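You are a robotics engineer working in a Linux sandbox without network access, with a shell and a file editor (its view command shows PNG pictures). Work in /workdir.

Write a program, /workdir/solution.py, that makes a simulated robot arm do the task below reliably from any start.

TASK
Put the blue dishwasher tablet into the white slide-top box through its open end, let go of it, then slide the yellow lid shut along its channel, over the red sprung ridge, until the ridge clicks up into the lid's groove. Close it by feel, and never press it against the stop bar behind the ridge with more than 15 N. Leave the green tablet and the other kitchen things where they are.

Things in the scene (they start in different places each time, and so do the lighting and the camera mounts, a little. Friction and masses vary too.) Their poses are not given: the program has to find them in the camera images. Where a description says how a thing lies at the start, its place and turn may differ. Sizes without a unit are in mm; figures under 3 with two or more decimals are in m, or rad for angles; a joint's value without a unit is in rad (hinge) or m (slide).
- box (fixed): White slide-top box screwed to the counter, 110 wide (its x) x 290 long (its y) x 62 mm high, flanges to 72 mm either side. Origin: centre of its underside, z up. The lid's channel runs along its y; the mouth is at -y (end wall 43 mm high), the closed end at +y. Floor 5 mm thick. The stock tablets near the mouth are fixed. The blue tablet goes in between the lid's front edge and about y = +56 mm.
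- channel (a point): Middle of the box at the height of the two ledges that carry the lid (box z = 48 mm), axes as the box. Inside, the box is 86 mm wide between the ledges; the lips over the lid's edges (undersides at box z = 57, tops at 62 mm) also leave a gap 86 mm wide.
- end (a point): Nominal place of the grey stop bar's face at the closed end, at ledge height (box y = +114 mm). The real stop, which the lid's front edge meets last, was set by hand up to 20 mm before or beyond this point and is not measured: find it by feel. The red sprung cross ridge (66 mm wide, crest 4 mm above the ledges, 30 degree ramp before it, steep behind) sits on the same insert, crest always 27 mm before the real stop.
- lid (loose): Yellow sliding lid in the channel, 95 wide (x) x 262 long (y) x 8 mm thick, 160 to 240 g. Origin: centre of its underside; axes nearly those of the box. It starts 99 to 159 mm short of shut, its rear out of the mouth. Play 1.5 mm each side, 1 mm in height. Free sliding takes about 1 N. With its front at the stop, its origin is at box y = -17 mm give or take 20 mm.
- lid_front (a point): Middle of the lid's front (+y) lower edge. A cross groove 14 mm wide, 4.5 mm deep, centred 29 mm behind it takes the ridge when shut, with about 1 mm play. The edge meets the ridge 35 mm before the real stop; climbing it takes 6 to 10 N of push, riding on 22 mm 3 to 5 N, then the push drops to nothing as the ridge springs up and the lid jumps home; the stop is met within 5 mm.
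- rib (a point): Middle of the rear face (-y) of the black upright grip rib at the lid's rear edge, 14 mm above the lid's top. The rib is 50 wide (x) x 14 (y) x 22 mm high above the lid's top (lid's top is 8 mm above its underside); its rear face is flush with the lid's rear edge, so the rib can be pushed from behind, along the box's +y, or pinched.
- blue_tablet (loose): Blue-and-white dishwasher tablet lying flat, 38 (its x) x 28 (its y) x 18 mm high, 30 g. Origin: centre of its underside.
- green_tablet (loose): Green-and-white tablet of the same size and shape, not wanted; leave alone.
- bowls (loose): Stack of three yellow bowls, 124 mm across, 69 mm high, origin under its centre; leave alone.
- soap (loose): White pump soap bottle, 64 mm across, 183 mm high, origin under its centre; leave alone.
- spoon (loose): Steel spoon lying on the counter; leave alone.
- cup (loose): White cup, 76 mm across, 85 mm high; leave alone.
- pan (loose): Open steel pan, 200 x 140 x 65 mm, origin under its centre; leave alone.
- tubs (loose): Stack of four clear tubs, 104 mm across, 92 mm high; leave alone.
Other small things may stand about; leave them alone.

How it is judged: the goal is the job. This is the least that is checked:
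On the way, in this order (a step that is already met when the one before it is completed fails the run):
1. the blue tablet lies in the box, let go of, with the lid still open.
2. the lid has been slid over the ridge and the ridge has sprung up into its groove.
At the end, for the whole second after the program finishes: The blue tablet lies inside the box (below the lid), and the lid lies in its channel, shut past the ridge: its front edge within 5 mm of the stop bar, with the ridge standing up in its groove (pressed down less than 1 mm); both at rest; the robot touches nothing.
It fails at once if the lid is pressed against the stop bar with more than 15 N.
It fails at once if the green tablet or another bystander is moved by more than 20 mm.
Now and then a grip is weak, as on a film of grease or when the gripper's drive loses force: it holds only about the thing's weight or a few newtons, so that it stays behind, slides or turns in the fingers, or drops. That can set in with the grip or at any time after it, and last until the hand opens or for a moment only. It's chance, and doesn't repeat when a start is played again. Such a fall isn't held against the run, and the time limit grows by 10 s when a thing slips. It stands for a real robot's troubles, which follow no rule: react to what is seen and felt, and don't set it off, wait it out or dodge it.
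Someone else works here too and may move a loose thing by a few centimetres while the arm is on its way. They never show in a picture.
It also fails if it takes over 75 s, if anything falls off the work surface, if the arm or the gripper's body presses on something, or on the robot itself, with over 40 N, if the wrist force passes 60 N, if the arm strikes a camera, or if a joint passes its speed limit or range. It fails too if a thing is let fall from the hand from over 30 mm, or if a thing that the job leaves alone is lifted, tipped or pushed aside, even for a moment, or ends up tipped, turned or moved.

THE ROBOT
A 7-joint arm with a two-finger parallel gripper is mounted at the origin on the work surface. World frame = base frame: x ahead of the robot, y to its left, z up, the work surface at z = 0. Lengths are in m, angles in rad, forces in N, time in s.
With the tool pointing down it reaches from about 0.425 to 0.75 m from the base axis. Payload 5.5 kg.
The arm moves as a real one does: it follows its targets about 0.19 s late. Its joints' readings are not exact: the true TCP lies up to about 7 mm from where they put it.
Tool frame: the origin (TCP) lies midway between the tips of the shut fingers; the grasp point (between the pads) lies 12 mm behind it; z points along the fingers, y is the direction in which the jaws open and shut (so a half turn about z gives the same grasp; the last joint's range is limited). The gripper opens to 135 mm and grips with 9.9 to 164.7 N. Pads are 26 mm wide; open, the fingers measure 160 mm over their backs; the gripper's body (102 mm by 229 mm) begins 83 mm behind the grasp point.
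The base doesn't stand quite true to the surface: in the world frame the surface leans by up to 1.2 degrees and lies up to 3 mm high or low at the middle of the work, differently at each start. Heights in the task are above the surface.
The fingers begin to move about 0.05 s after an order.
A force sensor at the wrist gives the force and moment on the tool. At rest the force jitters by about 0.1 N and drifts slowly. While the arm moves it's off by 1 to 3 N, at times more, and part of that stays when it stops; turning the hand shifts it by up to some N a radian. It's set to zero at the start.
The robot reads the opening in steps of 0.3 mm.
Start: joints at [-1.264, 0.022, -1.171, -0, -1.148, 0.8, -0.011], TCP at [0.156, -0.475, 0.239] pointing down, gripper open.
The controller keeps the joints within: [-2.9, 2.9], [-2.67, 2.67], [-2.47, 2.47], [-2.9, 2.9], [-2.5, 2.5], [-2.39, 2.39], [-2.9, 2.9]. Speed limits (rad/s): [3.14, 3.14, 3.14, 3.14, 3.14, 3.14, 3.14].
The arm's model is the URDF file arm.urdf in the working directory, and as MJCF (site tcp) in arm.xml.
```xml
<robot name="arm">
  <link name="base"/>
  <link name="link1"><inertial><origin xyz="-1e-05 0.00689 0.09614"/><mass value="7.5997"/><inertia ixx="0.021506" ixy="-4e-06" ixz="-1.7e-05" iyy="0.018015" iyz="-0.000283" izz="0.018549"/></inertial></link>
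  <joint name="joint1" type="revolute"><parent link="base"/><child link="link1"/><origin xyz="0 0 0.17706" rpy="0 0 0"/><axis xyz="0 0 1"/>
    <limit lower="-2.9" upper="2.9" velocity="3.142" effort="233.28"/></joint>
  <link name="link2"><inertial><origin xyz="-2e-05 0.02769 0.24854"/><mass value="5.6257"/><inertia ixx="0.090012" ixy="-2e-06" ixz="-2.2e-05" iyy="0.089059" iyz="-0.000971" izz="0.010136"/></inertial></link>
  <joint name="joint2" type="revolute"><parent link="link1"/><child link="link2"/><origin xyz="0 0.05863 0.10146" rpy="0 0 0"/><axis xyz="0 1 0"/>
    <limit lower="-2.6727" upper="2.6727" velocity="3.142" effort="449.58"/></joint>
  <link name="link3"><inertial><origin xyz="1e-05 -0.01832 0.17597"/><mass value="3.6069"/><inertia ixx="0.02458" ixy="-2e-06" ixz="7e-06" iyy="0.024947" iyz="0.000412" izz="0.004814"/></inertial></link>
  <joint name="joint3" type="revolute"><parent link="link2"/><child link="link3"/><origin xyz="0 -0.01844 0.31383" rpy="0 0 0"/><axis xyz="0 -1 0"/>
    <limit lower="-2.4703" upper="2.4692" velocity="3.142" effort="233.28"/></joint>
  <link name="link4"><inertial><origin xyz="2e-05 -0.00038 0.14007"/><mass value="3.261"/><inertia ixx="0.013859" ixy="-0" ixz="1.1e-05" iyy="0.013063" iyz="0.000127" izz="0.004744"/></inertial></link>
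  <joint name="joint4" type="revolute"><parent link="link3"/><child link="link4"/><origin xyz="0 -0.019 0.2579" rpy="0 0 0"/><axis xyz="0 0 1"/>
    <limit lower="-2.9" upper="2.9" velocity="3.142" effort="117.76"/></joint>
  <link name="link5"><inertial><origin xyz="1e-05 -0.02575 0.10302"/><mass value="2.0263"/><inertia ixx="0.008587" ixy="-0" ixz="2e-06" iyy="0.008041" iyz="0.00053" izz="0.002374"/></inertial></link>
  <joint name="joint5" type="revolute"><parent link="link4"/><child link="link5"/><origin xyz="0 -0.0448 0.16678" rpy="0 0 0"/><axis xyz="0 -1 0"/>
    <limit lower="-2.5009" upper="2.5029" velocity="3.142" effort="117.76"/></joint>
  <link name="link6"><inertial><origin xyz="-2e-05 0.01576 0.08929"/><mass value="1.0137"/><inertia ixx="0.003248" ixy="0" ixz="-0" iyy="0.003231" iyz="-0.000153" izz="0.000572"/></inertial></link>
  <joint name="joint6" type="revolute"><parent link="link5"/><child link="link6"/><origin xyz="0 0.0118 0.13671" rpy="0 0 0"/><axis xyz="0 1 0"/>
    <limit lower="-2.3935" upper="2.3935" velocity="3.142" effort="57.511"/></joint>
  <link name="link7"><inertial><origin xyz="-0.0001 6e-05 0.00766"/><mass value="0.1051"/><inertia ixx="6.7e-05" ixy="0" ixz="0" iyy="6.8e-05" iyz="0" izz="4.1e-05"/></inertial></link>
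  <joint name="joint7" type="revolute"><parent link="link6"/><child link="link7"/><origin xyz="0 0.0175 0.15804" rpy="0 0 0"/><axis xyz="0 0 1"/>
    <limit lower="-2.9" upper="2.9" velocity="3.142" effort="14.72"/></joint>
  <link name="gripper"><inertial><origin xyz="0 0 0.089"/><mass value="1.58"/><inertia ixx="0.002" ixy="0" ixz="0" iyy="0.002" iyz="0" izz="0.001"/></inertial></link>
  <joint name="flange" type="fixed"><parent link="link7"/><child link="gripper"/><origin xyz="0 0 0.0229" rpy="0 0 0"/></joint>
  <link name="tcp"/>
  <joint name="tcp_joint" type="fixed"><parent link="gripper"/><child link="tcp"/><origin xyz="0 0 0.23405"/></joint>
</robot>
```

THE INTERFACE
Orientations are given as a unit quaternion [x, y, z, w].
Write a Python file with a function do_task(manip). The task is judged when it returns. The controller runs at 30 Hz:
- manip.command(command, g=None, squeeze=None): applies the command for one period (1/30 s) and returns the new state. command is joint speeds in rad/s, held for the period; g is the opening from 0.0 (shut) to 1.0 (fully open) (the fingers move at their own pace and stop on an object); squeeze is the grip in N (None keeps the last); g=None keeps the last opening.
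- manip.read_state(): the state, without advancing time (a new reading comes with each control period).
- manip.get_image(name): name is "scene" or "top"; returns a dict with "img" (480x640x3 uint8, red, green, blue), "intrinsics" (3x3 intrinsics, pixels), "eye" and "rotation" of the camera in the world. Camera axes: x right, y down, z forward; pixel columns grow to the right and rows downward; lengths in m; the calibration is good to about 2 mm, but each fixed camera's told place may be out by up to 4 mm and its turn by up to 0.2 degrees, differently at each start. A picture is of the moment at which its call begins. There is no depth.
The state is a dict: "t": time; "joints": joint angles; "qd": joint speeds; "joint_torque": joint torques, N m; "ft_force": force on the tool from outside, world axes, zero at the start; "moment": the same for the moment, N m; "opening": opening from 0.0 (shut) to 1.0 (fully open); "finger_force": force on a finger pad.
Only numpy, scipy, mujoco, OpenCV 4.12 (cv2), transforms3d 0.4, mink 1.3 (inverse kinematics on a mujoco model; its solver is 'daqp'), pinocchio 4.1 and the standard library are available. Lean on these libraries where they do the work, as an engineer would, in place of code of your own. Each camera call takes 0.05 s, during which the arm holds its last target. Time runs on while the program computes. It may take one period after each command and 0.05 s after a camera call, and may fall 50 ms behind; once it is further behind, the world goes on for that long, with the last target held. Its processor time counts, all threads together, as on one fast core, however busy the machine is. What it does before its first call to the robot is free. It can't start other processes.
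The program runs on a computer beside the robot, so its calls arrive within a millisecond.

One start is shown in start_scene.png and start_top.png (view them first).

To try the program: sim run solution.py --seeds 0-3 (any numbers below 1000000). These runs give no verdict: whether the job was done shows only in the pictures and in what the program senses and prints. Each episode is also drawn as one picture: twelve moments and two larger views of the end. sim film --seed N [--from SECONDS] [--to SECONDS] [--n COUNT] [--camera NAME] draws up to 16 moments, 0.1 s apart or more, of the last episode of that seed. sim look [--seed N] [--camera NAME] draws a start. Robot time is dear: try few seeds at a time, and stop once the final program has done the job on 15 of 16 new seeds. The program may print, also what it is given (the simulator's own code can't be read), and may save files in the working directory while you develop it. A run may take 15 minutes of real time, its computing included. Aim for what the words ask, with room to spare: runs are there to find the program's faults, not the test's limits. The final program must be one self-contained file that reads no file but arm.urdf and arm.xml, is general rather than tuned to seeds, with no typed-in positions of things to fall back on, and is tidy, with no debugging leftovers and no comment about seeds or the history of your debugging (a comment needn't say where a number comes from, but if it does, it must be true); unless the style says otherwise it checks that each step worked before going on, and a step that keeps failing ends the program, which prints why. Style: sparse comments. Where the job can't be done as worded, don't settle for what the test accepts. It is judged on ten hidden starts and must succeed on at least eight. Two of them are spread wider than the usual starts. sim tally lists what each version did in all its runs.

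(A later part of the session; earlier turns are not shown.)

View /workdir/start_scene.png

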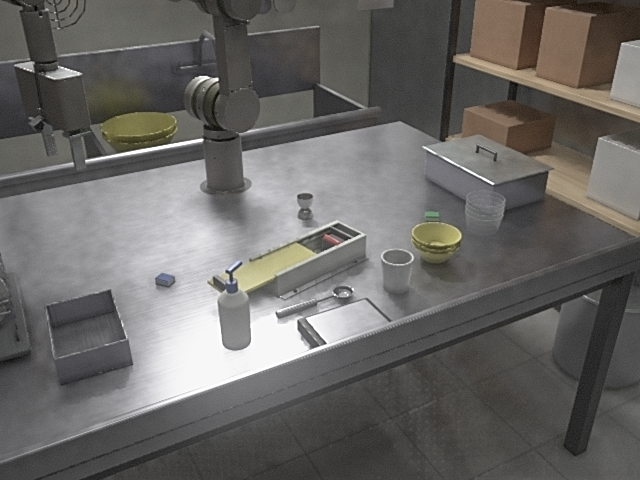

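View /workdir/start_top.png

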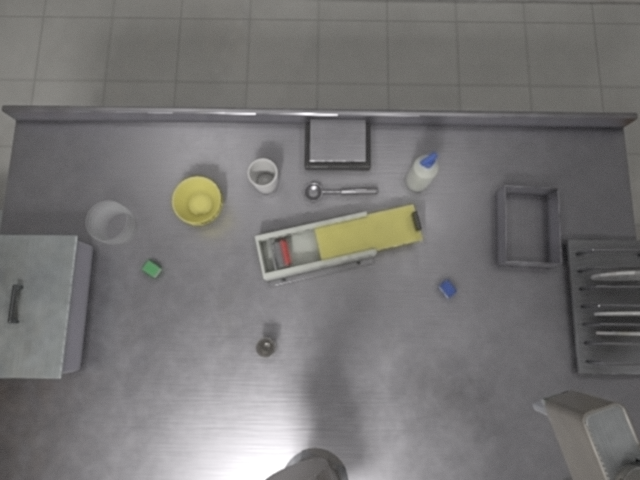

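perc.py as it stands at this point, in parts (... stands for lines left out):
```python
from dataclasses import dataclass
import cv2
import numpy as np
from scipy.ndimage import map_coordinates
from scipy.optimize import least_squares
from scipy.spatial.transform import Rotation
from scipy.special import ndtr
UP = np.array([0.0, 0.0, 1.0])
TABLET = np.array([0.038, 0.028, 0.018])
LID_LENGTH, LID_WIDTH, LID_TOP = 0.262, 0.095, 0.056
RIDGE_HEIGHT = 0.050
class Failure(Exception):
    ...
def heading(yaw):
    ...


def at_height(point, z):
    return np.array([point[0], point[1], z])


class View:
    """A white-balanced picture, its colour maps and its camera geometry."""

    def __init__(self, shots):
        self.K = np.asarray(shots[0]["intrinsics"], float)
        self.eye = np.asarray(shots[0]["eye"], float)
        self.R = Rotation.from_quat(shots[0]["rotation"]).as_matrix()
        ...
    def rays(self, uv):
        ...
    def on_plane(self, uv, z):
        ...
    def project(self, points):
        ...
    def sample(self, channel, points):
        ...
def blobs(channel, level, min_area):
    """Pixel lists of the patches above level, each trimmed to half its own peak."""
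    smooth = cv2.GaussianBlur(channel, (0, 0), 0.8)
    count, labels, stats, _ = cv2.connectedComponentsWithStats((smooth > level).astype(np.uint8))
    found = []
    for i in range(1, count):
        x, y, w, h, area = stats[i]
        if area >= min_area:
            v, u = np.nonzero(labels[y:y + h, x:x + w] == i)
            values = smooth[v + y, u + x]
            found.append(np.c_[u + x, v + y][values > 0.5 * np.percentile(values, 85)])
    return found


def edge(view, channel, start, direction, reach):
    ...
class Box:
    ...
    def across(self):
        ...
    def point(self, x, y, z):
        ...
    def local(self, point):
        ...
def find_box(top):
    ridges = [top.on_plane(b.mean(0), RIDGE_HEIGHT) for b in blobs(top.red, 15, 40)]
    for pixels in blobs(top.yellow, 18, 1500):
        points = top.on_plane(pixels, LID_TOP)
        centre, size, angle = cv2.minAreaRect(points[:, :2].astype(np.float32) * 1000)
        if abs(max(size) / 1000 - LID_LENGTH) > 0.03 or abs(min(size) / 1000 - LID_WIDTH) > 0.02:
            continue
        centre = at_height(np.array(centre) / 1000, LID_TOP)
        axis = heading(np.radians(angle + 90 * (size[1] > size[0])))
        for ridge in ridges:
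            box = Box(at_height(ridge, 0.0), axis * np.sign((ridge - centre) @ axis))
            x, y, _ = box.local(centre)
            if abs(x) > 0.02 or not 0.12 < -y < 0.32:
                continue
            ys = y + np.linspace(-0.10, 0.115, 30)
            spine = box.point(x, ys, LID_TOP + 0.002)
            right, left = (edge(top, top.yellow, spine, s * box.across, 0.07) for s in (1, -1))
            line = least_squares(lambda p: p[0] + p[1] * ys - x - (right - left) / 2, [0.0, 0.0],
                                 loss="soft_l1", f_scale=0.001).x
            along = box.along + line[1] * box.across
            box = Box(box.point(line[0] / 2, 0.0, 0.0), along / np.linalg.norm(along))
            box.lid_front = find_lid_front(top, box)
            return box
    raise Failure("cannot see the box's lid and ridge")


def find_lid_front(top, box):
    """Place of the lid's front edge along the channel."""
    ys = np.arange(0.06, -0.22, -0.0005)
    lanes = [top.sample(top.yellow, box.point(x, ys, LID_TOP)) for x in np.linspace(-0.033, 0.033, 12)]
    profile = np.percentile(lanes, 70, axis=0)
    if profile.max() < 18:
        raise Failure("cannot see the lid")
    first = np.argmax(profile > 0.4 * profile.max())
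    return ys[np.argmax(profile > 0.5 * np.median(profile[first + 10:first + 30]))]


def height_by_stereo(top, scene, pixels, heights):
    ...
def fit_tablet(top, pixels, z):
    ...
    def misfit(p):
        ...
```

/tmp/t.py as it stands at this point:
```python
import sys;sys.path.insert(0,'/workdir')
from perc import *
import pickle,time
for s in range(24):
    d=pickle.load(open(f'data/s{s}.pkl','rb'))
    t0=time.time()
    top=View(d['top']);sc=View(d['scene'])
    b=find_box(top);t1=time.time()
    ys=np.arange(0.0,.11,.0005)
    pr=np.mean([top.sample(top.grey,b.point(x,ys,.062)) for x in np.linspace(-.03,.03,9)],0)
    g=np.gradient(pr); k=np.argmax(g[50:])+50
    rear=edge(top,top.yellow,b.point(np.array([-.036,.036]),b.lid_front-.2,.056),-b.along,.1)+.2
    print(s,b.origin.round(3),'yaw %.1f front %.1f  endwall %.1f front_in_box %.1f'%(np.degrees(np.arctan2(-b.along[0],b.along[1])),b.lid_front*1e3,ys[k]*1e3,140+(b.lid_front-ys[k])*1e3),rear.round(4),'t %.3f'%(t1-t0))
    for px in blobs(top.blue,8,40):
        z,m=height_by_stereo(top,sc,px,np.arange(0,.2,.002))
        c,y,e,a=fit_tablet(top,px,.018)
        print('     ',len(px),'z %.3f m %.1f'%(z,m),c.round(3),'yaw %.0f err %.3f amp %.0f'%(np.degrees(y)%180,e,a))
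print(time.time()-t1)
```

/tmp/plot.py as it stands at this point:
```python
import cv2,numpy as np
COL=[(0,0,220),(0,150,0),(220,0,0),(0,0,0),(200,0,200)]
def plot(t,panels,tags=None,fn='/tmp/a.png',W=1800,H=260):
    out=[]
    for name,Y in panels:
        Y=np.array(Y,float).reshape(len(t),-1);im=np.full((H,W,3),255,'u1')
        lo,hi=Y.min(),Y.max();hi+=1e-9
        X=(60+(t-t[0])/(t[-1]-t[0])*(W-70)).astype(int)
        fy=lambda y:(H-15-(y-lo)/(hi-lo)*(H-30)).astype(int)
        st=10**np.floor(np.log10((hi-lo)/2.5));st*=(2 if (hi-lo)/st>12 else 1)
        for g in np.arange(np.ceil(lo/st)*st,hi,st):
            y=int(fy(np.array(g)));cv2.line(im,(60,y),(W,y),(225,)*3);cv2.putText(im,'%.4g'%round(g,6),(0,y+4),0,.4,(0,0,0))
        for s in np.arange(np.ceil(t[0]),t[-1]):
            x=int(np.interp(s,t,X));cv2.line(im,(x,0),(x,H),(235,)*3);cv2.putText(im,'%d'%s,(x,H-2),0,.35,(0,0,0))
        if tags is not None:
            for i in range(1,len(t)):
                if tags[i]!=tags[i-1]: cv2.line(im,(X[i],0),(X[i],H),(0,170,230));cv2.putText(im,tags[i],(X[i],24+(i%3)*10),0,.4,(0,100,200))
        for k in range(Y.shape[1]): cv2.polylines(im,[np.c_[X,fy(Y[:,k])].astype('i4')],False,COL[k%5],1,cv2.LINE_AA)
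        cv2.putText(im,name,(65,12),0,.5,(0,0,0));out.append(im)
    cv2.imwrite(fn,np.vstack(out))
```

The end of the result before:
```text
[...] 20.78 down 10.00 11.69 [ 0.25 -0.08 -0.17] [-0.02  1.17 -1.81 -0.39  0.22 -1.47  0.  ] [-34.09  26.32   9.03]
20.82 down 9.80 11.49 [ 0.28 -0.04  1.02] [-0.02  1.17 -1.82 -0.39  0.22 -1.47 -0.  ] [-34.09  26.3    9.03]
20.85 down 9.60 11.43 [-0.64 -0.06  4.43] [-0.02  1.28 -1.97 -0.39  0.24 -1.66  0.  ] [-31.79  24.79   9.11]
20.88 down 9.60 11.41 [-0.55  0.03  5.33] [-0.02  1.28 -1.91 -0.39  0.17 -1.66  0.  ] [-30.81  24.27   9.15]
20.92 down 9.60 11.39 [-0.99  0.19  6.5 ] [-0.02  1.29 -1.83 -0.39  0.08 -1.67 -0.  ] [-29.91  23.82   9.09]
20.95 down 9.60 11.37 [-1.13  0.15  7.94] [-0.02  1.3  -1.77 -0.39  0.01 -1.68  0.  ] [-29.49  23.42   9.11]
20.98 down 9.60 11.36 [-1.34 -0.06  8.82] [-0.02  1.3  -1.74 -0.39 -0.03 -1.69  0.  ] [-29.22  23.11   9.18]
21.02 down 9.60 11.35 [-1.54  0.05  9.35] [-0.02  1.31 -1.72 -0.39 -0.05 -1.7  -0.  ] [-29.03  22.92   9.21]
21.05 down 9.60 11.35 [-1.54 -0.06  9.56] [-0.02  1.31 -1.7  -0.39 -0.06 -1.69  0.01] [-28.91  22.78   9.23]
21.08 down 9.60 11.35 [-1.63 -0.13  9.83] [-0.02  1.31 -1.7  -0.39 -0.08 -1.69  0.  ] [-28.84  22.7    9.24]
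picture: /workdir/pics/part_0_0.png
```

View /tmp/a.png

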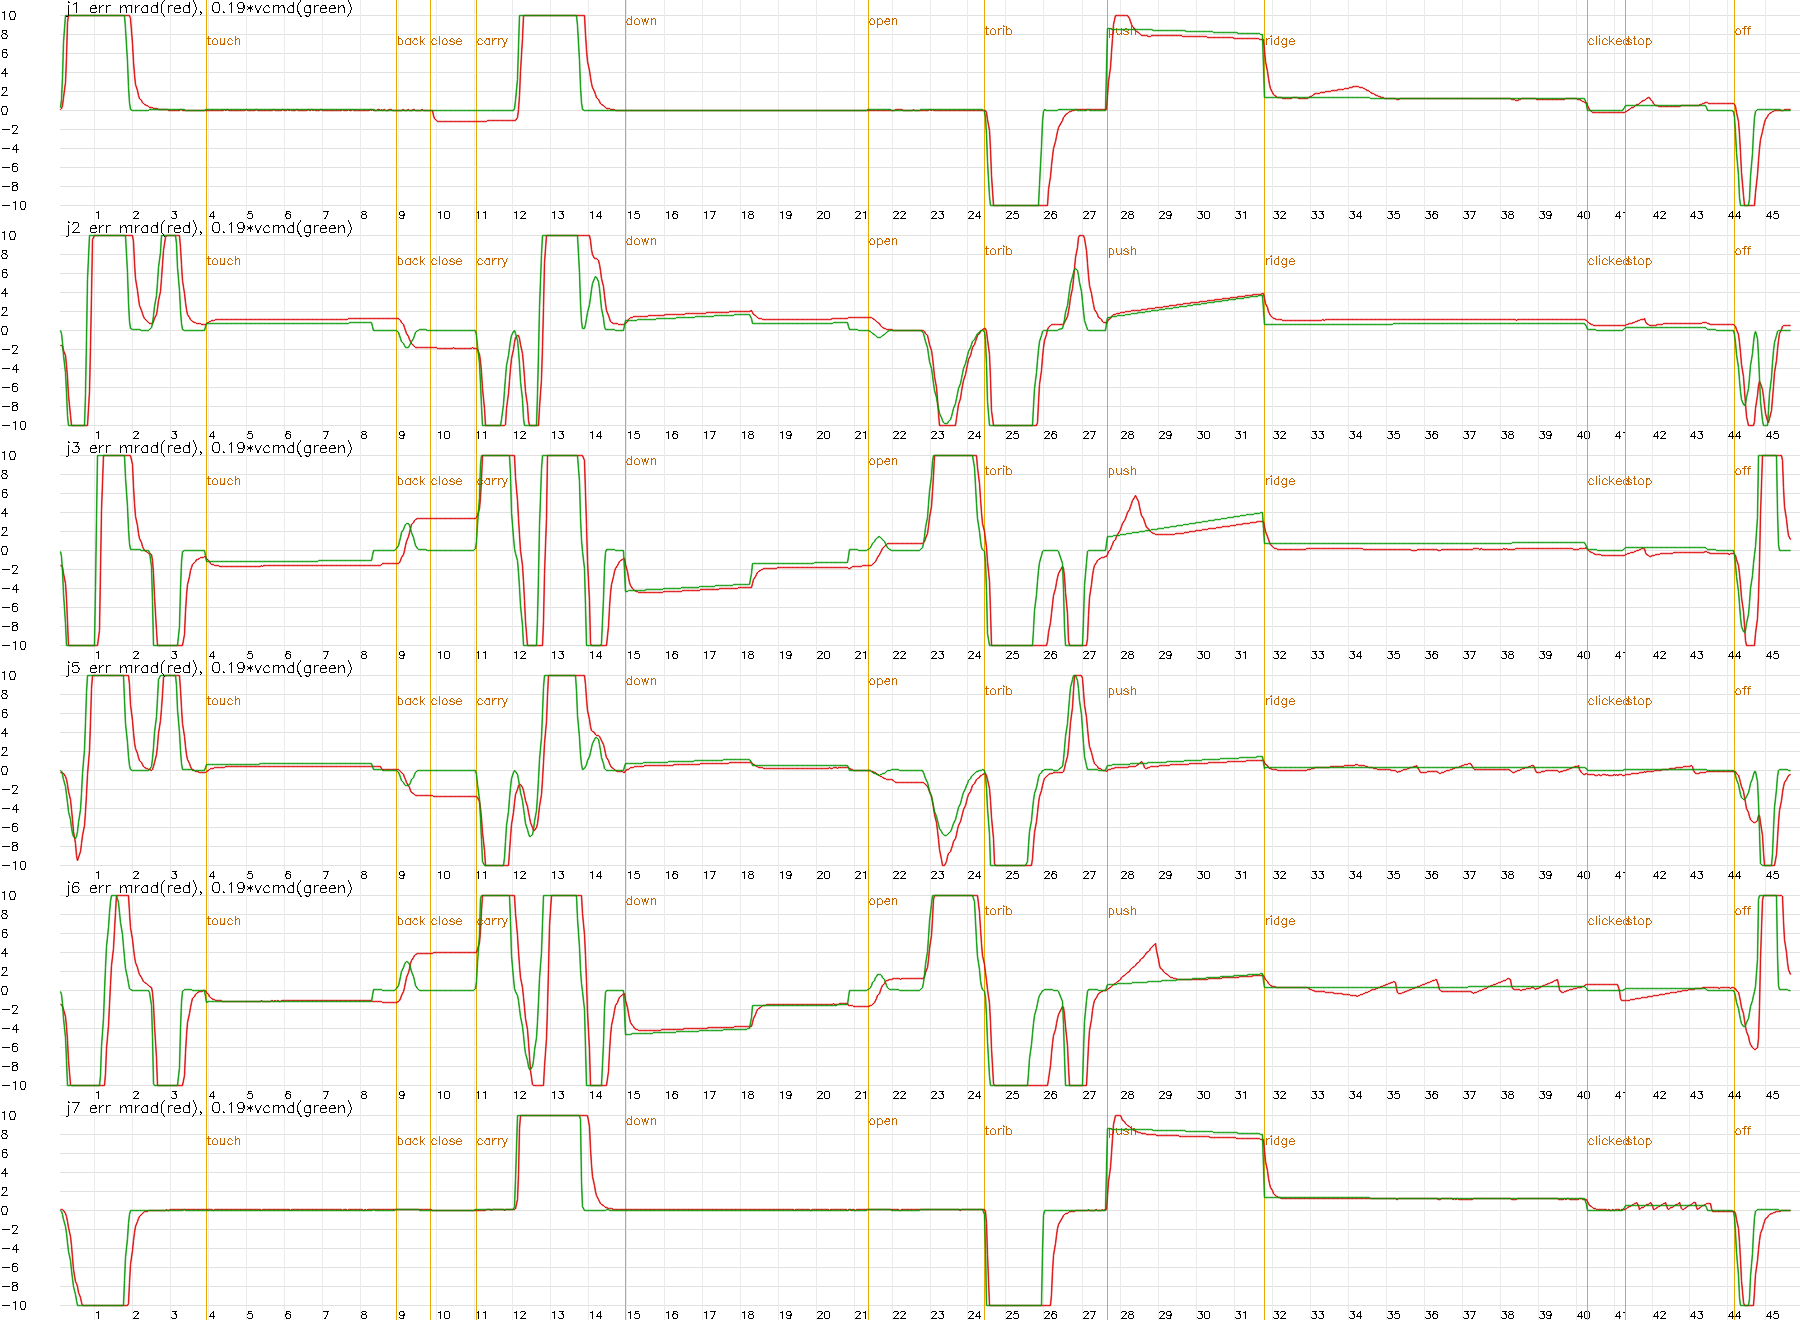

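```bash
cd /workdir; cat > solution.py <<'E'
"""Put the blue tablet into the slide-top box, then push the lid shut by feel."""
from dataclasses import dataclass

import cv2
import mink
import mujoco
import numpy as np
from scipy.ndimage import map_coordinates
from scipy.optimize import least_squares
from scipy.spatial.transform import Rotation
from scipy.special import ndtr

DT = 1 / 30
UP = np.array([0.0, 0.0, 1.0])

TABLET = np.array([0.038, 0.028, 0.018])
FLOOR_TOP, RIDGE_TOP, LID_TOP = 0.005, 0.050, 0.056
LID_LENGTH, LID_WIDTH = 0.262, 0.095
# Places of the lid's front edge along the channel, from the middle of the red ridge.
RAMP_AT, SHUT_AT = -0.004, 0.028
SOAP_RADIUS, SOAP_TOP = 0.040, 0.190

STROKE, FINGER, PAD = 0.135, 0.0125, 0.026
SENSOR_TO_TCP = 0.234
# Corners of the gripper's body and of the bracket on its side, in the tool frame.
HAND = np.array([[[-0.051, -0.115, -0.234], [0.051, 0.115, -0.095]],
                 [[-0.065, -0.030, -0.140], [0.0, 0.030, -0.090]]])

TRAVEL_HEIGHT = 0.12
GRIP_HEIGHT = 0.003
FINGER_ROOM = 0.017
SQUEEZE = 25.0
ATTEMPTS = 4


class Failure(Exception):
    """The job cannot go on."""


class Retry(Exception):
    """A step went wrong and may be tried again."""


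def heading(yaw):
    return np.array([np.cos(yaw), np.sin(yaw), 0.0])


def azimuth(vector):
    return np.arctan2(vector[1], vector[0])


def unit(vector):
    return vector / np.linalg.norm(vector)


def at_height(point, z):
    return np.array([point[0], point[1], z])


def tool_rotation(yaw, lean):
    """Tool pointing down with its jaws along yaw, then turned by the rotation vector lean."""
    jaws = heading(yaw)
    return Rotation.from_rotvec(lean).as_matrix() @ np.column_stack([np.cross(UP, jaws), jaws, -UP])


# Seeing

class View:
    """A white-balanced picture, its colour maps and its camera geometry."""

    def __init__(self, shots):
        self.K = np.asarray(shots[0]["intrinsics"], float)
        self.eye = np.asarray(shots[0]["eye"], float)
        self.R = Rotation.from_quat(shots[0]["rotation"]).as_matrix()
        img = sum(s["img"].astype(np.float32) for s in shots) / len(shots)
        neutral = np.median(img[120:400:6, ::6].reshape(-1, 3), axis=0)
        r, g, b = cv2.split(img * (neutral.mean() / neutral))
        self.grey = (r + g + b) / 3
        self.blue = b - np.maximum(r, g)
        self.yellow = np.minimum(r, g) - b
        self.red = r - g - np.abs(g - b)

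    def on_plane(self, uv, z):
        uv = np.asarray(uv, float)
        rays = np.concatenate([uv, np.ones_like(uv[..., :1])], -1) @ np.linalg.inv(self.K).T @ self.R.T
        return self.eye + rays * (z - self.eye[2]) / rays[..., 2:]

    def project(self, points):
        p = (points - self.eye) @ self.R @ self.K.T
        return p[..., :2] / p[..., 2:]

    def sample(self, channel, points):
        uv = self.project(points)
        return map_coordinates(channel, [uv[..., 1], uv[..., 0]], order=1, mode="nearest")


@dataclass
class Box:
    """Frame of the channel, with its origin on the surface under the middle of the red ridge."""
    origin: np.ndarray
    along: np.ndarray
    lid_front: float = 0.0

    @property
    def across(self):
        return np.cross(self.along, UP)

    def point(self, x, y, z):
        return self.origin + np.stack(np.broadcast_arrays(x, y, z), -1) @ np.array([self.across, self.along, UP])

    def local(self, point):
        return np.array([self.across, self.along, UP]) @ (point - self.origin)


@dataclass
class Tablet:
    """Middle of the upper face, direction of its length, and how badly the picture fits it."""
    centre: np.ndarray
    yaw: float
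    misfit: float


def blobs(channel, level, min_area):
    """Pixel lists of the patches above level, each trimmed to half its own peak."""
    smooth = cv2.GaussianBlur(channel, (0, 0), 0.8)
    _, labels, stats, _ = cv2.connectedComponentsWithStats((smooth > level).astype(np.uint8))
    found = []
    for i in 1 + np.flatnonzero(stats[1:, cv2.CC_STAT_AREA] >= min_area):
        x, y, w, h, _ = stats[i]
        v, u = np.nonzero(labels[y:y + h, x:x + w] == i)
        values = smooth[v + y, u + x]
        found.append(np.c_[u + x, v + y][values > 0.5 * np.percentile(values, 85)])
    return found


def blue_blobs(top):
    return [b for b in blobs(top.blue, 8, 40) if top.blue[b[:, 1], b[:, 0]].mean() > 11]


def yellow_extent(top, starts, direction):
    """Distance from each start, along direction, at which the yellow falls to half."""
    steps = np.arange(0.0, 0.07, 0.0005)
    profiles = top.sample(top.yellow, starts[:, None] + steps[:, None] * direction)
    return steps[np.argmax(profiles < 0.5 * np.median(profiles[:, :12], axis=1, keepdims=True), axis=1)]


def find_box(top):
    """The box, from a yellow patch of the lid's size that points at a red one."""
    ridges = [top.on_plane(b.mean(0), RIDGE_TOP) for b in blobs(top.red, 15, 40)]
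    for pixels in blobs(top.yellow, 18, 1500):
        centre, size, angle = cv2.minAreaRect(top.on_plane(pixels, LID_TOP)[:, :2].astype(np.float32) * 1000)
        if abs(max(size) / 1000 - LID_LENGTH) > 0.03 or abs(min(size) / 1000 - LID_WIDTH) > 0.02:
            continue
        centre = at_height(np.array(centre) / 1000, LID_TOP)
        axis = heading(np.radians(angle + 90 * (size[1] > size[0])))
        for ridge in ridges:
            rough = Box(at_height(ridge, 0.0), axis * np.sign((ridge - centre) @ axis))
            x, y, _ = rough.local(centre)
            if abs(x) > 0.02 or not 0.12 < -y < 0.32:
                continue
            ys = y + np.linspace(-0.10, 0.115, 30)
            spine = rough.point(x, ys, LID_TOP)
            middle = x + (yellow_extent(top, spine, rough.across) - yellow_extent(top, spine, -rough.across)) / 2
            offset, slope = least_squares(lambda p: p[0] + p[1] * ys - middle, [0.0, 0.0],
                                          loss="soft_l1", f_scale=0.001).x
            box = Box(rough.point(offset / 2, 0.0, 0.0), unit(rough.along + slope * rough.across))
            box.lid_front = find_lid_front(top, box)
            return box
    raise Failure("cannot see the box's lid and ridge")


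def find_lid_front(top, box):
    ys = np.arange(0.06, -0.22, -0.0005)
    lanes = top.sample(top.yellow, box.point(np.linspace(-0.033, 0.033, 12)[:, None], ys, LID_TOP))
    profile = np.percentile(lanes, 70, axis=0)
    if profile.max() < 18:
        raise Failure("cannot see the lid")
    first = np.argmax(profile > 0.4 * profile.max())
    return ys[np.argmax(profile > 0.5 * np.median(profile[first + 10:first + 30]))]


def stereo_height(top, scene, pixels, low, high):
    """Height at which the scene picture confirms a blue patch of the top picture, or None."""
    heights = np.arange(low, high, 0.002)
    match = [scene.sample(scene.blue, top.on_plane(pixels, z)).mean() for z in heights]
    return heights[np.argmax(match)] if max(match) > 14 else None


def fit_tablet(top, pixels, z):
    """Fit a blurred rectangle of the tablet's size to a blue patch at height z."""
    guess = top.on_plane(pixels.mean(0), z)
    u, v = np.round(pixels.mean(0)).astype(int)
    patch = np.mgrid[u - 13:u + 14, v - 13:v + 14].reshape(2, -1).T
    values = np.maximum(map_coordinates(top.blue, patch.T[::-1], order=0, mode="nearest"), -3)
    xy = (top.on_plane(patch, z) - guess)[:, :2] * 1000

    def residual(p):
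        c, s = np.cos(p[2]), np.sin(p[2])
        local = np.abs((xy - p[:2]) @ np.array([[c, -s], [s, c]]))
        return p[3] * ndtr((TABLET[:2] * 500 - local) / 2.5).prod(1) + p[4] - values

    yaw = azimuth(np.linalg.eigh(np.cov(top.on_plane(pixels, z)[:, :2].T))[1][:, 1])
    fit = least_squares(residual, [0.0, 0.0, yaw, values.max(), 0.0], method="lm")
    return Tablet(guess + at_height(fit.x[:2] / 1000, 0.0), fit.x[2], np.sqrt(np.mean(fit.fun ** 2)) / abs(fit.x[3]))


def find_tablet(top, scene, box):
    """The blue tablet, on the counter or on top of the box, or None."""
    fits = []
    for pixels in blue_blobs(top):
        x, y, _ = box.local(top.on_plane(pixels.mean(0), LID_TOP + TABLET[2]))
        on_box = abs(x) < 0.055 and box.lid_front - LID_LENGTH < y < 0.08
        nominal = TABLET[2] + LID_TOP * on_box
        z = stereo_height(top, scene, pixels, nominal - 0.012, nominal + 0.013)
        fits.append(fit_tablet(top, pixels, nominal if z is None else z))
    fits = [f for f in fits if f.misfit < 0.125 and 0.3 < np.linalg.norm(f.centre[:2]) < 0.8]
    return min(fits, key=lambda f: f.misfit, default=None)


def find_soap(top, scene):
    """The soap bottle's blue pump, the one thing tall enough to meet the gripper's body, or None."""
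    for pixels in blue_blobs(top):
        if stereo_height(top, scene, pixels, 0.13, 0.20) and fit_tablet(top, pixels, TABLET[2]).misfit > 0.125:
            return top.on_plane(pixels.mean(0), SOAP_TOP - 0.02)
    return None


def tablet_in_box(top, box):
    for pixels in blue_blobs(top):
        x, y, _ = box.local(top.on_plane(pixels.mean(0), FLOOR_TOP + TABLET[2]))
        if abs(x) < 0.037 and box.lid_front + 0.003 < y < -0.015:
            return True
    return False


def neighbours(top, tablet):
    """Ground points that other things near the tablet may take up, from the edges in the picture."""
    contrast = np.clip(100 * np.log(cv2.GaussianBlur(top.grey, (0, 0), 0.8) + 20) - 320, 0, 255)
    v, u = np.nonzero((cv2.Canny(contrast.astype(np.uint8), 30, 55, L2gradient=True) > 0) | (top.yellow > 25))
    base = tablet.centre[2] - TABLET[2]
    reach = np.linalg.norm((top.on_plane(np.c_[u, v], base + TABLET[2] / 2) - tablet.centre)[:, :2], axis=1)
    keep = (reach > 0.032) & (reach < 0.13)
    u, v, reach = u[keep], v[keep], reach[keep]
    mask = np.zeros(top.grey.shape, np.uint8)
    mask[v, u] = 1
    chains = cv2.connectedComponents(mask)[1][v, u]
    # Edges that stay close to the tablet are its own shadow.
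    pixels = np.c_[u, v][np.isin(chains, chains[reach > 0.055])]
    return np.vstack([top.on_plane(pixels, z) for z in (base, max(base, 0.04))])


# Planning

def soap_clearance(soap, points, rotation):
    """Least distance between the soap bottle and the hand, with the TCP at any of the points."""
    if soap is None:
        return np.inf
    rim = np.array([at_height(soap + SOAP_RADIUS * heading(a), z)
                    for a in np.linspace(0, 2 * np.pi, 16, endpoint=False)
                    for z in np.linspace(0.10, SOAP_TOP, 5)])
    local = ((rim - np.atleast_2d(points)[:, None]) @ rotation)[..., None, :]
    beyond = np.maximum(HAND[:, 0] - local, local - HAND[:, 1])
    return (np.linalg.norm(np.maximum(beyond, 0), axis=-1) + np.minimum(beyond.max(-1), 0)).min()


def plan_grasp(top, tablet, soap):
    """TCP place, jaw yaw, opening and least finger room of the grasp that fits best among the neighbours."""
    offsets = neighbours(top, tablet) - tablet.centre
    options = []
    for turn, width, bonus in ((np.pi / 2, TABLET[1], 0.004), (0.0, TABLET[0], 0.0)):
        yaw = (tablet.yaw + turn) % np.pi
        jaws = heading(yaw)
        lane = offsets[np.abs(offsets @ np.cross(UP, jaws)) < PAD / 2 + 0.010] @ jaws
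        gaps = np.array([np.min(s * lane[s * lane > 0], initial=1.0) for s in (1, -1)]) - width / 2
        room = np.minimum((gaps - FINGER) / 2, FINGER_ROOM)
        clear = soap_clearance(soap, tablet.centre - TABLET[2] * UP, tool_rotation(yaw, np.zeros(3)))
        score = min(room.min(), clear) + bonus
        room = np.maximum(room, 0.007)
        options.append((score, tablet.centre + jaws * (room[0] - room[1]) / 2, yaw, width + room.sum(), room.min()))
    return max(options, key=lambda option: option[0])[1:]


def plan_push(box, soap, start):
    """Jaw yaw and lean with which the hand pushes the rib and keeps clear of the soap bottle."""
    path = start + np.linspace(0.0, 0.19, 20)[:, None] * box.along
    away = 0.0 if soap is None else -np.sign(box.local(soap)[0])
    options = [(azimuth(box.along) + turn, away * np.radians(tilt) * box.along)
               for tilt in (0, 12, 24) for turn in (0.0, np.pi / 2)]
    return max(options, key=lambda o: min(soap_clearance(soap, path, tool_rotation(*o)), 0.02))


# Moving

class Arm:
    """Streams TCP targets to the arm as joint speeds."""

    def __init__(self, manip):
        model = mujoco.MjModel.from_xml_path("arm.xml")
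        self.target, self.measured = mink.Configuration(model), mink.Configuration(model)
        self.tool_task = mink.FrameTask("tcp", "site", position_cost=1.0, orientation_cost=0.5)
        self.posture_task = mink.PostureTask(model, cost=1e-3)
        self.limits = [mink.ConfigurationLimit(model, min_distance_from_limits=0.05)]
        self.manip = manip
        self.state = manip.read_state()
        joints = np.array(self.state["joints"])
        self.target.update(joints)
        self.posture_task.set_target(joints)
        self.point, self.yaw, self.lean = self.tcp, joints[0] + np.pi / 2 - joints[6], np.zeros(3)
        self.held_width = None
        self.zero = np.zeros(6)

    @property
    def tcp(self):
        self.measured.update(np.array(self.state["joints"]))
        return self.measured.get_transform_frame_to_world("tcp", "site").translation()

    @property
    def rotation(self):
        return tool_rotation(self.yaw, self.lean)

    @property
    def opening(self):
        return self.state["opening"] * STROKE

    @property
    def wrench(self):
        return np.r_[self.state["ft_force"], self.state["moment"]] - self.zero

    def step(self, **grip):
        self.tool_task.set_target(mink.SE3.from_rotation_and_translation(mink.SO3.from_matrix(self.rotation), self.point))
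        before = self.target.q
        for _ in range(3):
            change = mink.solve_ik(self.target, [self.tool_task, self.posture_task], 1.0, "daqp", 1e-6, limits=self.limits)
            self.target.integrate_inplace(change, 1.0)
        speeds = (self.target.q - before) / DT
        speeds /= max(1.0, np.abs(speeds).max() / 2.4)
        self.target.update(before + speeds * DT)
        self.state = self.manip.command(speeds, **grip)
        if self.held_width and self.opening < 0.012:
            self.held_width = None
            raise Retry("the tablet slipped out of the fingers")

    def wait(self, seconds):
        for _ in range(round(seconds / DT)):
            self.step()

    def settle(self):
        self.wait(0.2)
        for _ in range(15):
            if np.abs(self.state["qd"]).max() < 0.015:
                break
            self.step()

    def tare(self):
        self.settle()
        self.zero = self.zero + self.mean_wrench()

    def mean_wrench(self):
        readings = []
        for _ in range(4):
            self.step()
            readings.append(self.wrench)
        return np.mean(readings, axis=0)

    def set_opening(self, width):
        self.step(g=width / STROKE, squeeze=SQUEEZE)

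    def move(self, point, yaw=None, lean=np.zeros(3), speed=0.3):
        """Smooth straight move, bowed outward where it would pass close to the base."""
        p0, yaw0, lean0 = self.point, self.yaw, self.lean
        yaw = yaw0 if yaw is None else yaw
        line = p0 + np.linspace(0, 1, 21)[:, None] * (point - p0)
        radii = np.linalg.norm(line[:, :2], axis=1)
        bow = unit(at_height(line[10], 0.0)) * max(0.0, min(0.42, radii[0], radii[-1]) - radii.min())
        wrist_turn = abs(azimuth(point) - azimuth(p0) - (yaw - yaw0))
        duration = max(np.linalg.norm(point - p0) / speed, wrist_turn / 1.1, np.linalg.norm(lean - lean0) / 0.55, 0.45)
        for t in np.linspace(0, 1, round(duration / DT) + 1)[1:]:
            s = t ** 3 * (10 - 15 * t + 6 * t * t)
            self.point = p0 + s * (point - p0) + 4 * s * (1 - s) * bow
            self.yaw, self.lean = yaw0 + s * (yaw - yaw0), lean0 + s * (lean - lean0)
            self.step()

    def rise(self):
        if self.point[2] < TRAVEL_HEIGHT - 0.005:
            self.move(at_height(self.point, TRAVEL_HEIGHT), lean=self.lean, speed=0.11)

    def lower_until_touch(self, *stages):
        """Go down through (height, speed) stages; True if something is met on the way."""
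        for height, speed in stages:
            while self.point[2] > height:
                self.point = self.point - UP * speed * DT
                self.step()
                if self.wrench[2] > 4.5:
                    self.point = at_height(self.point, self.tcp[2] + 0.001)
                    return True
        return False

    def contact_offset(self):
        """Where, sideways from the TCP, the hand is resting on something."""
        wrench = self.mean_wrench()
        fx, fy, fz, mx, my, _ = wrench
        return np.array([-my - SENSOR_TO_TCP * fx, mx - SENSOR_TO_TCP * fy, 0.0]) / max(fz, 1.0)

    def push_force(self, direction):
        """Push of the fingertips along direction, from the wrist moment, which is steadier than the force."""
        return -np.cross(self.wrench[3:], self.rotation[:, 2]) @ direction / SENSOR_TO_TCP


# The job

class Job:
    def __init__(self, manip):
        self.arm = Arm(manip)
        self.manip = manip
        self.box = self.soap = None
        self.surface = 0.0
        self.aim_error = np.zeros(3)
        self.miss = None
        self.nudge = np.zeros(3)
        self.look()

    def view(self, name):
        return View([self.manip.get_image(name) for _ in range(2)])

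    def look(self):
        self.arm.settle()
        self.top, self.scene = self.view("top"), self.view("scene")
        self.box = self.box or find_box(self.top)
        soap = find_soap(self.top, self.scene)
        self.soap = self.soap if soap is None else soap

    def look_from_aside(self):
        """Look with the arm behind the lid, where it hides neither the box nor the counter beside it."""
        self.arm.rise()
        spot = self.box.point(0.0, self.box.lid_front - LID_LENGTH, 0.0)
        self.arm.move(at_height(heading(azimuth(spot) - 0.75) * 0.5, 0.2))
        self.look()
        self.box.lid_front = find_lid_front(self.top, self.box)

    def approach_tablet(self):
        """Stop beside the tablet, out of the top camera's line of sight, and find it afresh."""
        arm = self.arm
        tablet = find_tablet(self.top, self.scene, self.box)
        if tablet is None:
            raise Retry("cannot see the blue tablet")
        _, yaw, opening, _ = plan_grasp(self.top, tablet, self.soap)
        side = np.cross(UP, unit(at_height(tablet.centre, 0.0))) * np.sign(tablet.centre[1] - self.top.eye[1])
        arm.set_opening(opening)
        arm.move(at_height(tablet.centre + 0.09 * side, TRAVEL_HEIGHT + 0.01), yaw)
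        earlier = self.top
        self.look()
        fresh = find_tablet(self.top, self.scene, self.box)
        if fresh is None or np.linalg.norm((fresh.centre - tablet.centre)[:2]) < 0.005:
            return tablet, earlier
        return fresh, self.top

    def pick(self):
        arm = self.arm
        tablet, picture = self.approach_tablet()
        point, yaw, opening, room = plan_grasp(picture, tablet, self.soap)
        if self.miss and np.linalg.norm((self.miss[0] - tablet.centre)[:2]) < 0.005:
            self.nudge = self.nudge + self.miss[1]
        self.miss = None
        point, base = point + self.nudge, tablet.centre[2] - TABLET[2]
        arm.set_opening(opening)
        arm.move(at_height(point, TRAVEL_HEIGHT - 0.005), yaw, speed=0.15)
        arm.move(at_height(point, base + 0.03 if room == FINGER_ROOM else max(base + 0.03, 0.085)), speed=0.1)
        arm.tare()
        if not arm.lower_until_touch((base + 0.028, 0.025), (base - 0.025, 0.012)):
            raise Retry("felt no surface under the tablet")
        ground = arm.tcp[2]
        towards_contact = heading(yaw) * np.sign(arm.contact_offset() @ heading(yaw))
        if ground > base + 0.035:
            self.miss = tablet.centre, -0.006 * towards_contact
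            raise Retry("a finger met something beside the tablet")
        # The joints stick on small reversals, so the grip height is reached from well above.
        arm.move(at_height(point, ground + 0.014))
        arm.wait(0.1)
        arm.move(at_height(point, ground + GRIP_HEIGHT))
        arm.settle()
        width = self.grip(opening)
        if np.abs(TABLET - width).min() > 0.003:
            arm.set_opening(opening)
            arm.wait(0.3)
            self.miss = tablet.centre, 0.008 * towards_contact
            raise Retry(f"the fingers closed to {width * 1000:.0f} mm, not on the tablet")
        arm.held_width = width
        grip_height = arm.tcp[2] - ground
        arm.rise()
        return grip_height

    def grip(self, opening):
        """Close the fingers, once more if they feel slack, and return the width held."""
        arm = self.arm
        for last_try in (False, True):
            arm.set_opening(0.0)
            arm.wait(0.5)
            if last_try or arm.opening < 0.012 or arm.state["finger_force"] > SQUEEZE / 2:
                return arm.opening
            arm.set_opening(opening)
            arm.wait(0.4)

    def sight_held_tablet(self, point, grip_height):
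        """Lean the hand so the top camera sees the tablet; return how far it is from where the arm puts it."""
        arm, along = self.arm, self.box.along
        to_eye = self.top.eye - point
        tilt = np.radians(40) + np.arctan2(to_eye @ along, to_eye[2])
        arm.move(point, lean=tilt * np.cross(UP, along))
        arm.settle()
        top = self.view("top")
        expected = arm.tcp - arm.rotation[:, 2] * (TABLET[2] - grip_height)
        errors = [top.on_plane(b.mean(0), expected[2]) - expected for b in blue_blobs(top) if len(b) > 60]
        return min((e for e in errors if np.linalg.norm(e) < 0.03), key=np.linalg.norm, default=np.zeros(3))

    def place(self, grip_height):
        arm, box = self.arm, self.box
        y = box.lid_front + min(0.038, (-0.010 - box.lid_front) / 2)
        spot = box.point(0.0, y, 0.0)
        arm.move(at_height(spot, TRAVEL_HEIGHT), azimuth(box.along) + np.pi / 2)
        error = self.sight_held_tablet(at_height(spot, 0.095), grip_height)
        self.aim_error = box.across * (error @ box.across)
        spot = spot - error
        for _ in range(ATTEMPTS):
            arm.move(at_height(spot, 0.082), speed=0.1)
            arm.tare()
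            touched = arm.lower_until_touch((0.022, 0.022), (-0.012, 0.010))
            if touched and arm.tcp[2] < 0.032:
                break
            if not touched:
                raise Failure("felt no floor in the box")
            spot = spot - 0.008 * unit(arm.contact_offset())
            arm.move(at_height(arm.point, 0.082), speed=0.1)
        else:
            raise Failure("the tablet keeps catching on the edge of the opening")
        self.surface = np.clip(arm.tcp[2] - grip_height - FLOOR_TOP, -0.008, 0.008)
        width, arm.held_width = arm.opening, None
        arm.set_opening(width + 0.008)
        arm.wait(0.4)
        arm.rise()

    def push_pose(self):
        """TCP place, jaw yaw and lean at the start of the push, a little behind the rib."""
        box = self.box
        start = box.point(0.0, box.lid_front - LID_LENGTH - FINGER - 0.025, self.surface + 0.060) - self.aim_error
        yaw, lean = plan_push(box, self.soap, start)
        return start + UP * PAD / 2 * np.linalg.norm(lean), yaw, lean

    def look_from_behind_lid(self):
        start, yaw, lean = self.push_pose()
        self.arm.rise()
        self.arm.set_opening(0.0)
        self.arm.move(at_height(start, TRAVEL_HEIGHT), yaw, lean)
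        self.look()
        self.box.lid_front = find_lid_front(self.top, self.box)

    def load_tablet(self):
        for _ in range(ATTEMPTS):
            try:
                self.place(self.pick())
                self.look_from_behind_lid()
                if tablet_in_box(self.top, self.box):
                    return
                raise Retry("the tablet is not to be seen in the box")
            except Retry as trouble:
                print(f"{self.arm.state['t']:.1f} s: {trouble}")
                self.look_from_aside()
                if tablet_in_box(self.top, self.box):
                    return self.look_from_behind_lid()
        raise Failure("could not get the tablet into the box")

    def push_lid(self):
        """Push until the ridge has clicked and the stop is just felt."""
        arm, along = self.arm, self.box.along
        begin, pushes = arm.point, []

        def advance(speed):
            arm.point = arm.point + along * speed * DT
            arm.step()
            pushes.append(arm.push_force(along))
            if max(pushes[-1], -arm.wrench[:3] @ along - 1.5) > 13.0:
                raise Retry("the lid jams")
            return pushes[-1]

        front = max(self.box.lid_front, RAMP_AT)
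        free_run = 0.025 + front - self.box.lid_front
        while True:
            travel = (arm.point - begin) @ along
            if advance(0.03 if travel < free_run - 0.014 else 0.008) > 3.0:
                break
            if travel > free_run + 0.02:
                raise Retry("did not feel the ridge")

        onset = arm.tcp @ along - front
        ride = None
        while (front := arm.tcp @ along - onset) < SHUT_AT + 0.006:
            push = advance(0.008 if front < SHUT_AT - 0.011 else 0.0025)
            if front < SHUT_AT - 0.013:
                continue
            ride = ride or np.median(pushes[-10:])
            if push > ride + 3.5:
                raise Retry("met resistance without feeling the click")
            if push < 0.3 * ride:
                break
        else:
            raise Retry("did not feel the click")

        click = arm.tcp @ along
        while advance(0.002) < 2.5 and arm.tcp @ along < click + 0.007:
            pass

    def close_lid(self):
        arm, box = self.arm, self.box
        for _ in range(ATTEMPTS - 1):
            start, yaw, lean = self.push_pose()
            if np.linalg.norm((start - arm.point)[:2]) > 0.004:
                arm.move(at_height(start, TRAVEL_HEIGHT), yaw, lean)
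            arm.move(start, yaw, lean, speed=0.06)
            arm.tare()
            try:
                self.push_lid()
            except Retry as trouble:
                print(f"{arm.state['t']:.1f} s: {trouble}")
            arm.point = arm.point - 0.004 * box.along
            arm.move(arm.point - 0.02 * box.along, lean=lean)
            arm.rise()
            arm.move(box.point(0.0, -LID_LENGTH - 0.14, TRAVEL_HEIGHT + 0.02), lean=lean)
            self.look()
            box.lid_front = find_lid_front(self.top, box)
            if box.lid_front > SHUT_AT - 0.004:
                return
        raise Failure("the lid does not shut")


def do_task(manip):
    try:
        job = Job(manip)
        job.load_tablet()
        job.close_lid()
        print("The tablet is in the box and the lid is shut.")
    except Failure as failure:
        print(f"Stopped: {failure}.")
E
cat > /tmp/t.py <<'E'
import sys;sys.path.insert(0,'/workdir')
from solution import *
import pickle,time
ims=[]
for s in range(24):
    d=pickle.load(open(f'data/s{s}.pkl','rb'))
    t0=time.time()
    top=View(d['top']);sc=View(d['scene'])
    b=find_box(top);t=find_tablet(top,sc,b);soap=find_soap(top,sc)
    p,yaw,op,room=plan_grasp(top,t,soap)
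    st=b.point(0,b.lid_front-.262-.0375,.06);py,pl=plan_push(b,soap,st)
    path=st + np.linspace(0.0, 0.19, 20)[:, None] * b.along
    print(s,t.centre.round(3),'%.3f'%t.misfit,'soap',soap.round(3),'open %.0f room %.0f'%(op*1e3,room*1e3),'wide' if abs(np.cos(yaw-t.yaw))>.7 else 'narrow','clr %.0f'%(1e3*soap_clearance(soap,t.centre-.018*UP,tool_rotation(yaw,np.zeros(3)))),'push turn %.0f lean %.0f clr %.0f'%(np.degrees(py-azimuth(b.along)),np.degrees(np.linalg.norm(pl)),1e3*soap_clearance(soap,path,tool_rotation(py,pl))),'t %.3f'%(time.time()-t0))
    c=top.project(t.centre).astype(int);im=cv2.resize(d['top'][0]['img'][c[1]-50:c[1]+50,c[0]-50:c[0]+50],None,fx=3,fy=3,interpolation=cv2.INTER_CUBIC)
    f=lambda P:((top.project(P)-c+50.5)*3).astype(int)
    n=neighbours(top,t)
    for q in f(n[:len(n)//2]): cv2.circle(im,tuple(map(int,q)),1,(255,0,0),-1)
    j=heading(yaw);k=np.cross(UP,j)
    for sg in(1,-1): cv2.polylines(im,[f(np.array([at_height(p,t.centre[2]-.018)+sg*j*(op/2+a)+k*e for a,e in((0,.013),(.0125,.013),(.0125,-.013),(0,-.013))])).astype('i4')],True,(0,255,0))
    ims.append(im)
cv2.imwrite('/tmp/a.png',np.vstack([np.hstack(ims[i:i+6]) for i in range(0,24,6)])[...,::-1])
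E
python /tmp/t.py
```

View /tmp/a.png

```text
0 [ 0.539 -0.238  0.028] 0.077 soap [ 0.715 -0.206  0.17 ] open 62 room 17 narrow clr 68 push turn 0 lean 0 clr 87 t 0.075
1 [ 0.426 -0.491  0.018] 0.080 soap [ 0.693 -0.238  0.17 ] open 62 room 17 narrow clr 260 push turn 90 lean 0 clr 32 t 0.062
2 [0.447 0.369 0.026] 0.078 soap [ 0.724 -0.229  0.17 ] open 62 room 17 narrow clr 494 push turn 0 lean 0 clr 70 t 0.080
3 [ 0.565 -0.329  0.012] 0.080 soap [ 0.769 -0.273  0.17 ] open 60 room 15 narrow clr 46 push turn 0 lean 0 clr 66 t 0.058
4 [0.516 0.393 0.026] 0.079 soap [ 0.743 -0.195  0.17 ] open 62 room 17 narrow clr 525 push turn 0 lean 0 clr 99 t 0.062
5 [0.423 0.425 0.026] 0.075 soap [ 0.752 -0.21   0.17 ] open 62 room 17 narrow clr 599 push turn 0 lean 0 clr 212 t 0.096
6 [ 0.483 -0.307  0.018] 0.079 soap [ 0.759 -0.228  0.17 ] open 62 room 17 narrow clr 127 push turn 0 lean 0 clr 186 t 0.063
7 [0.5   0.276 0.024] 0.080 soap [ 0.76 -0.25  0.17] open 62 room 17 narrow clr 461 push turn 0 lean 0 clr 234 t 0.080
8 [ 0.474 -0.341  0.014] 0.077 soap [ 0.729 -0.251  0.17 ] open 62 room 17 narrow clr 114 push turn 0 lean 0 clr 42 t 0.059
9 [ 0.382 -0.462  0.026] 0.080 soap [ 0.766 -0.216  0.17 ] open 62 room 17 narrow clr 302 push turn 0 lean 12 clr 28 t 0.066
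10 [ 0.403 -0.432  0.016] 0.078 soap [ 0.743 -0.27   0.17 ] open 62 room 17 narrow clr 222 push turn 0 lean 0 clr 110 t 0.060
11 [ 0.431 -0.271  0.016] 0.080 soap [ 0.765 -0.227  0.17 ] open 62 room 17 narrow clr 173 push turn 0 lean 0 clr 260 t 0.058
12 [ 0.421 -0.37   0.012] 0.082 soap [ 0.755 -0.215  0.17 ] open 62 room 17 narrow clr 206 push turn 0 lean 0 clr 214 t 0.077
13 [0.521 0.363 0.018] 0.082 soap [ 0.749 -0.229  0.17 ] open 62 room 17 narrow clr 470 push turn 0 lean 0 clr 63 t 0.064
14 [ 0.525 -0.443  0.026] 0.079 soap [ 0.773 -0.222  0.17 ] open 56 room 11 narrow clr 176 push turn 90 lean 0 clr 22 t 0.063
15 [0.433 0.308 0.018] 0.079 soap [ 0.72  -0.217  0.17 ] open 61 room 16 narrow clr 439 push turn 0 lean 0 clr 175 t 0.110
16 [0.43  0.397 0.018] 0.084 soap [ 0.726 -0.261  0.17 ] open 62 room 17 narrow clr 564 push turn 0 lean 0 clr 60 t 0.082
17 [ 0.458 -0.362  0.006] 0.078 soap [ 0.71  -0.242  0.17 ] open 62 room 17 narrow clr 117 push turn 0 lean 0 clr 31 t 0.064
18 [ 0.557 -0.269  0.014] 0.079 soap [ 0.723 -0.25   0.17 ] open 62 room 17 narrow clr 55 push turn 0 lean 0 clr 131 t 0.072
19 [0.454 0.336 0.024] 0.079 soap [ 0.696 -0.23   0.17 ] open 62 room 17 narrow clr 476 push turn 0 lean 0 clr 57 t 0.067
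20 [0.609 0.357 0.018] 0.083 soap [ 0.776 -0.203  0.17 ] open 62 room 17 narrow clr 475 push turn 0 lean 0 clr 200 t 0.062
21 [0.446 0.341 0.022] 0.076 soap [ 0.731 -0.192  0.17 ] open 62 room 17 narrow clr 449 push turn 0 lean 0 clr 76 t 0.084
22 [ 0.443 -0.478  0.018] 0.080 soap [ 0.765 -0.224  0.17 ] open 72 room 17 wide clr 246 push turn 0 lean 0 clr 93 t 0.131
23 [ 0.426 -0.48   0.028] 0.081 soap [ 0.74  -0.267  0.17 ] open 52 room 7 narrow clr 219 push turn 0 lean 0 clr 97 t 0.085
```

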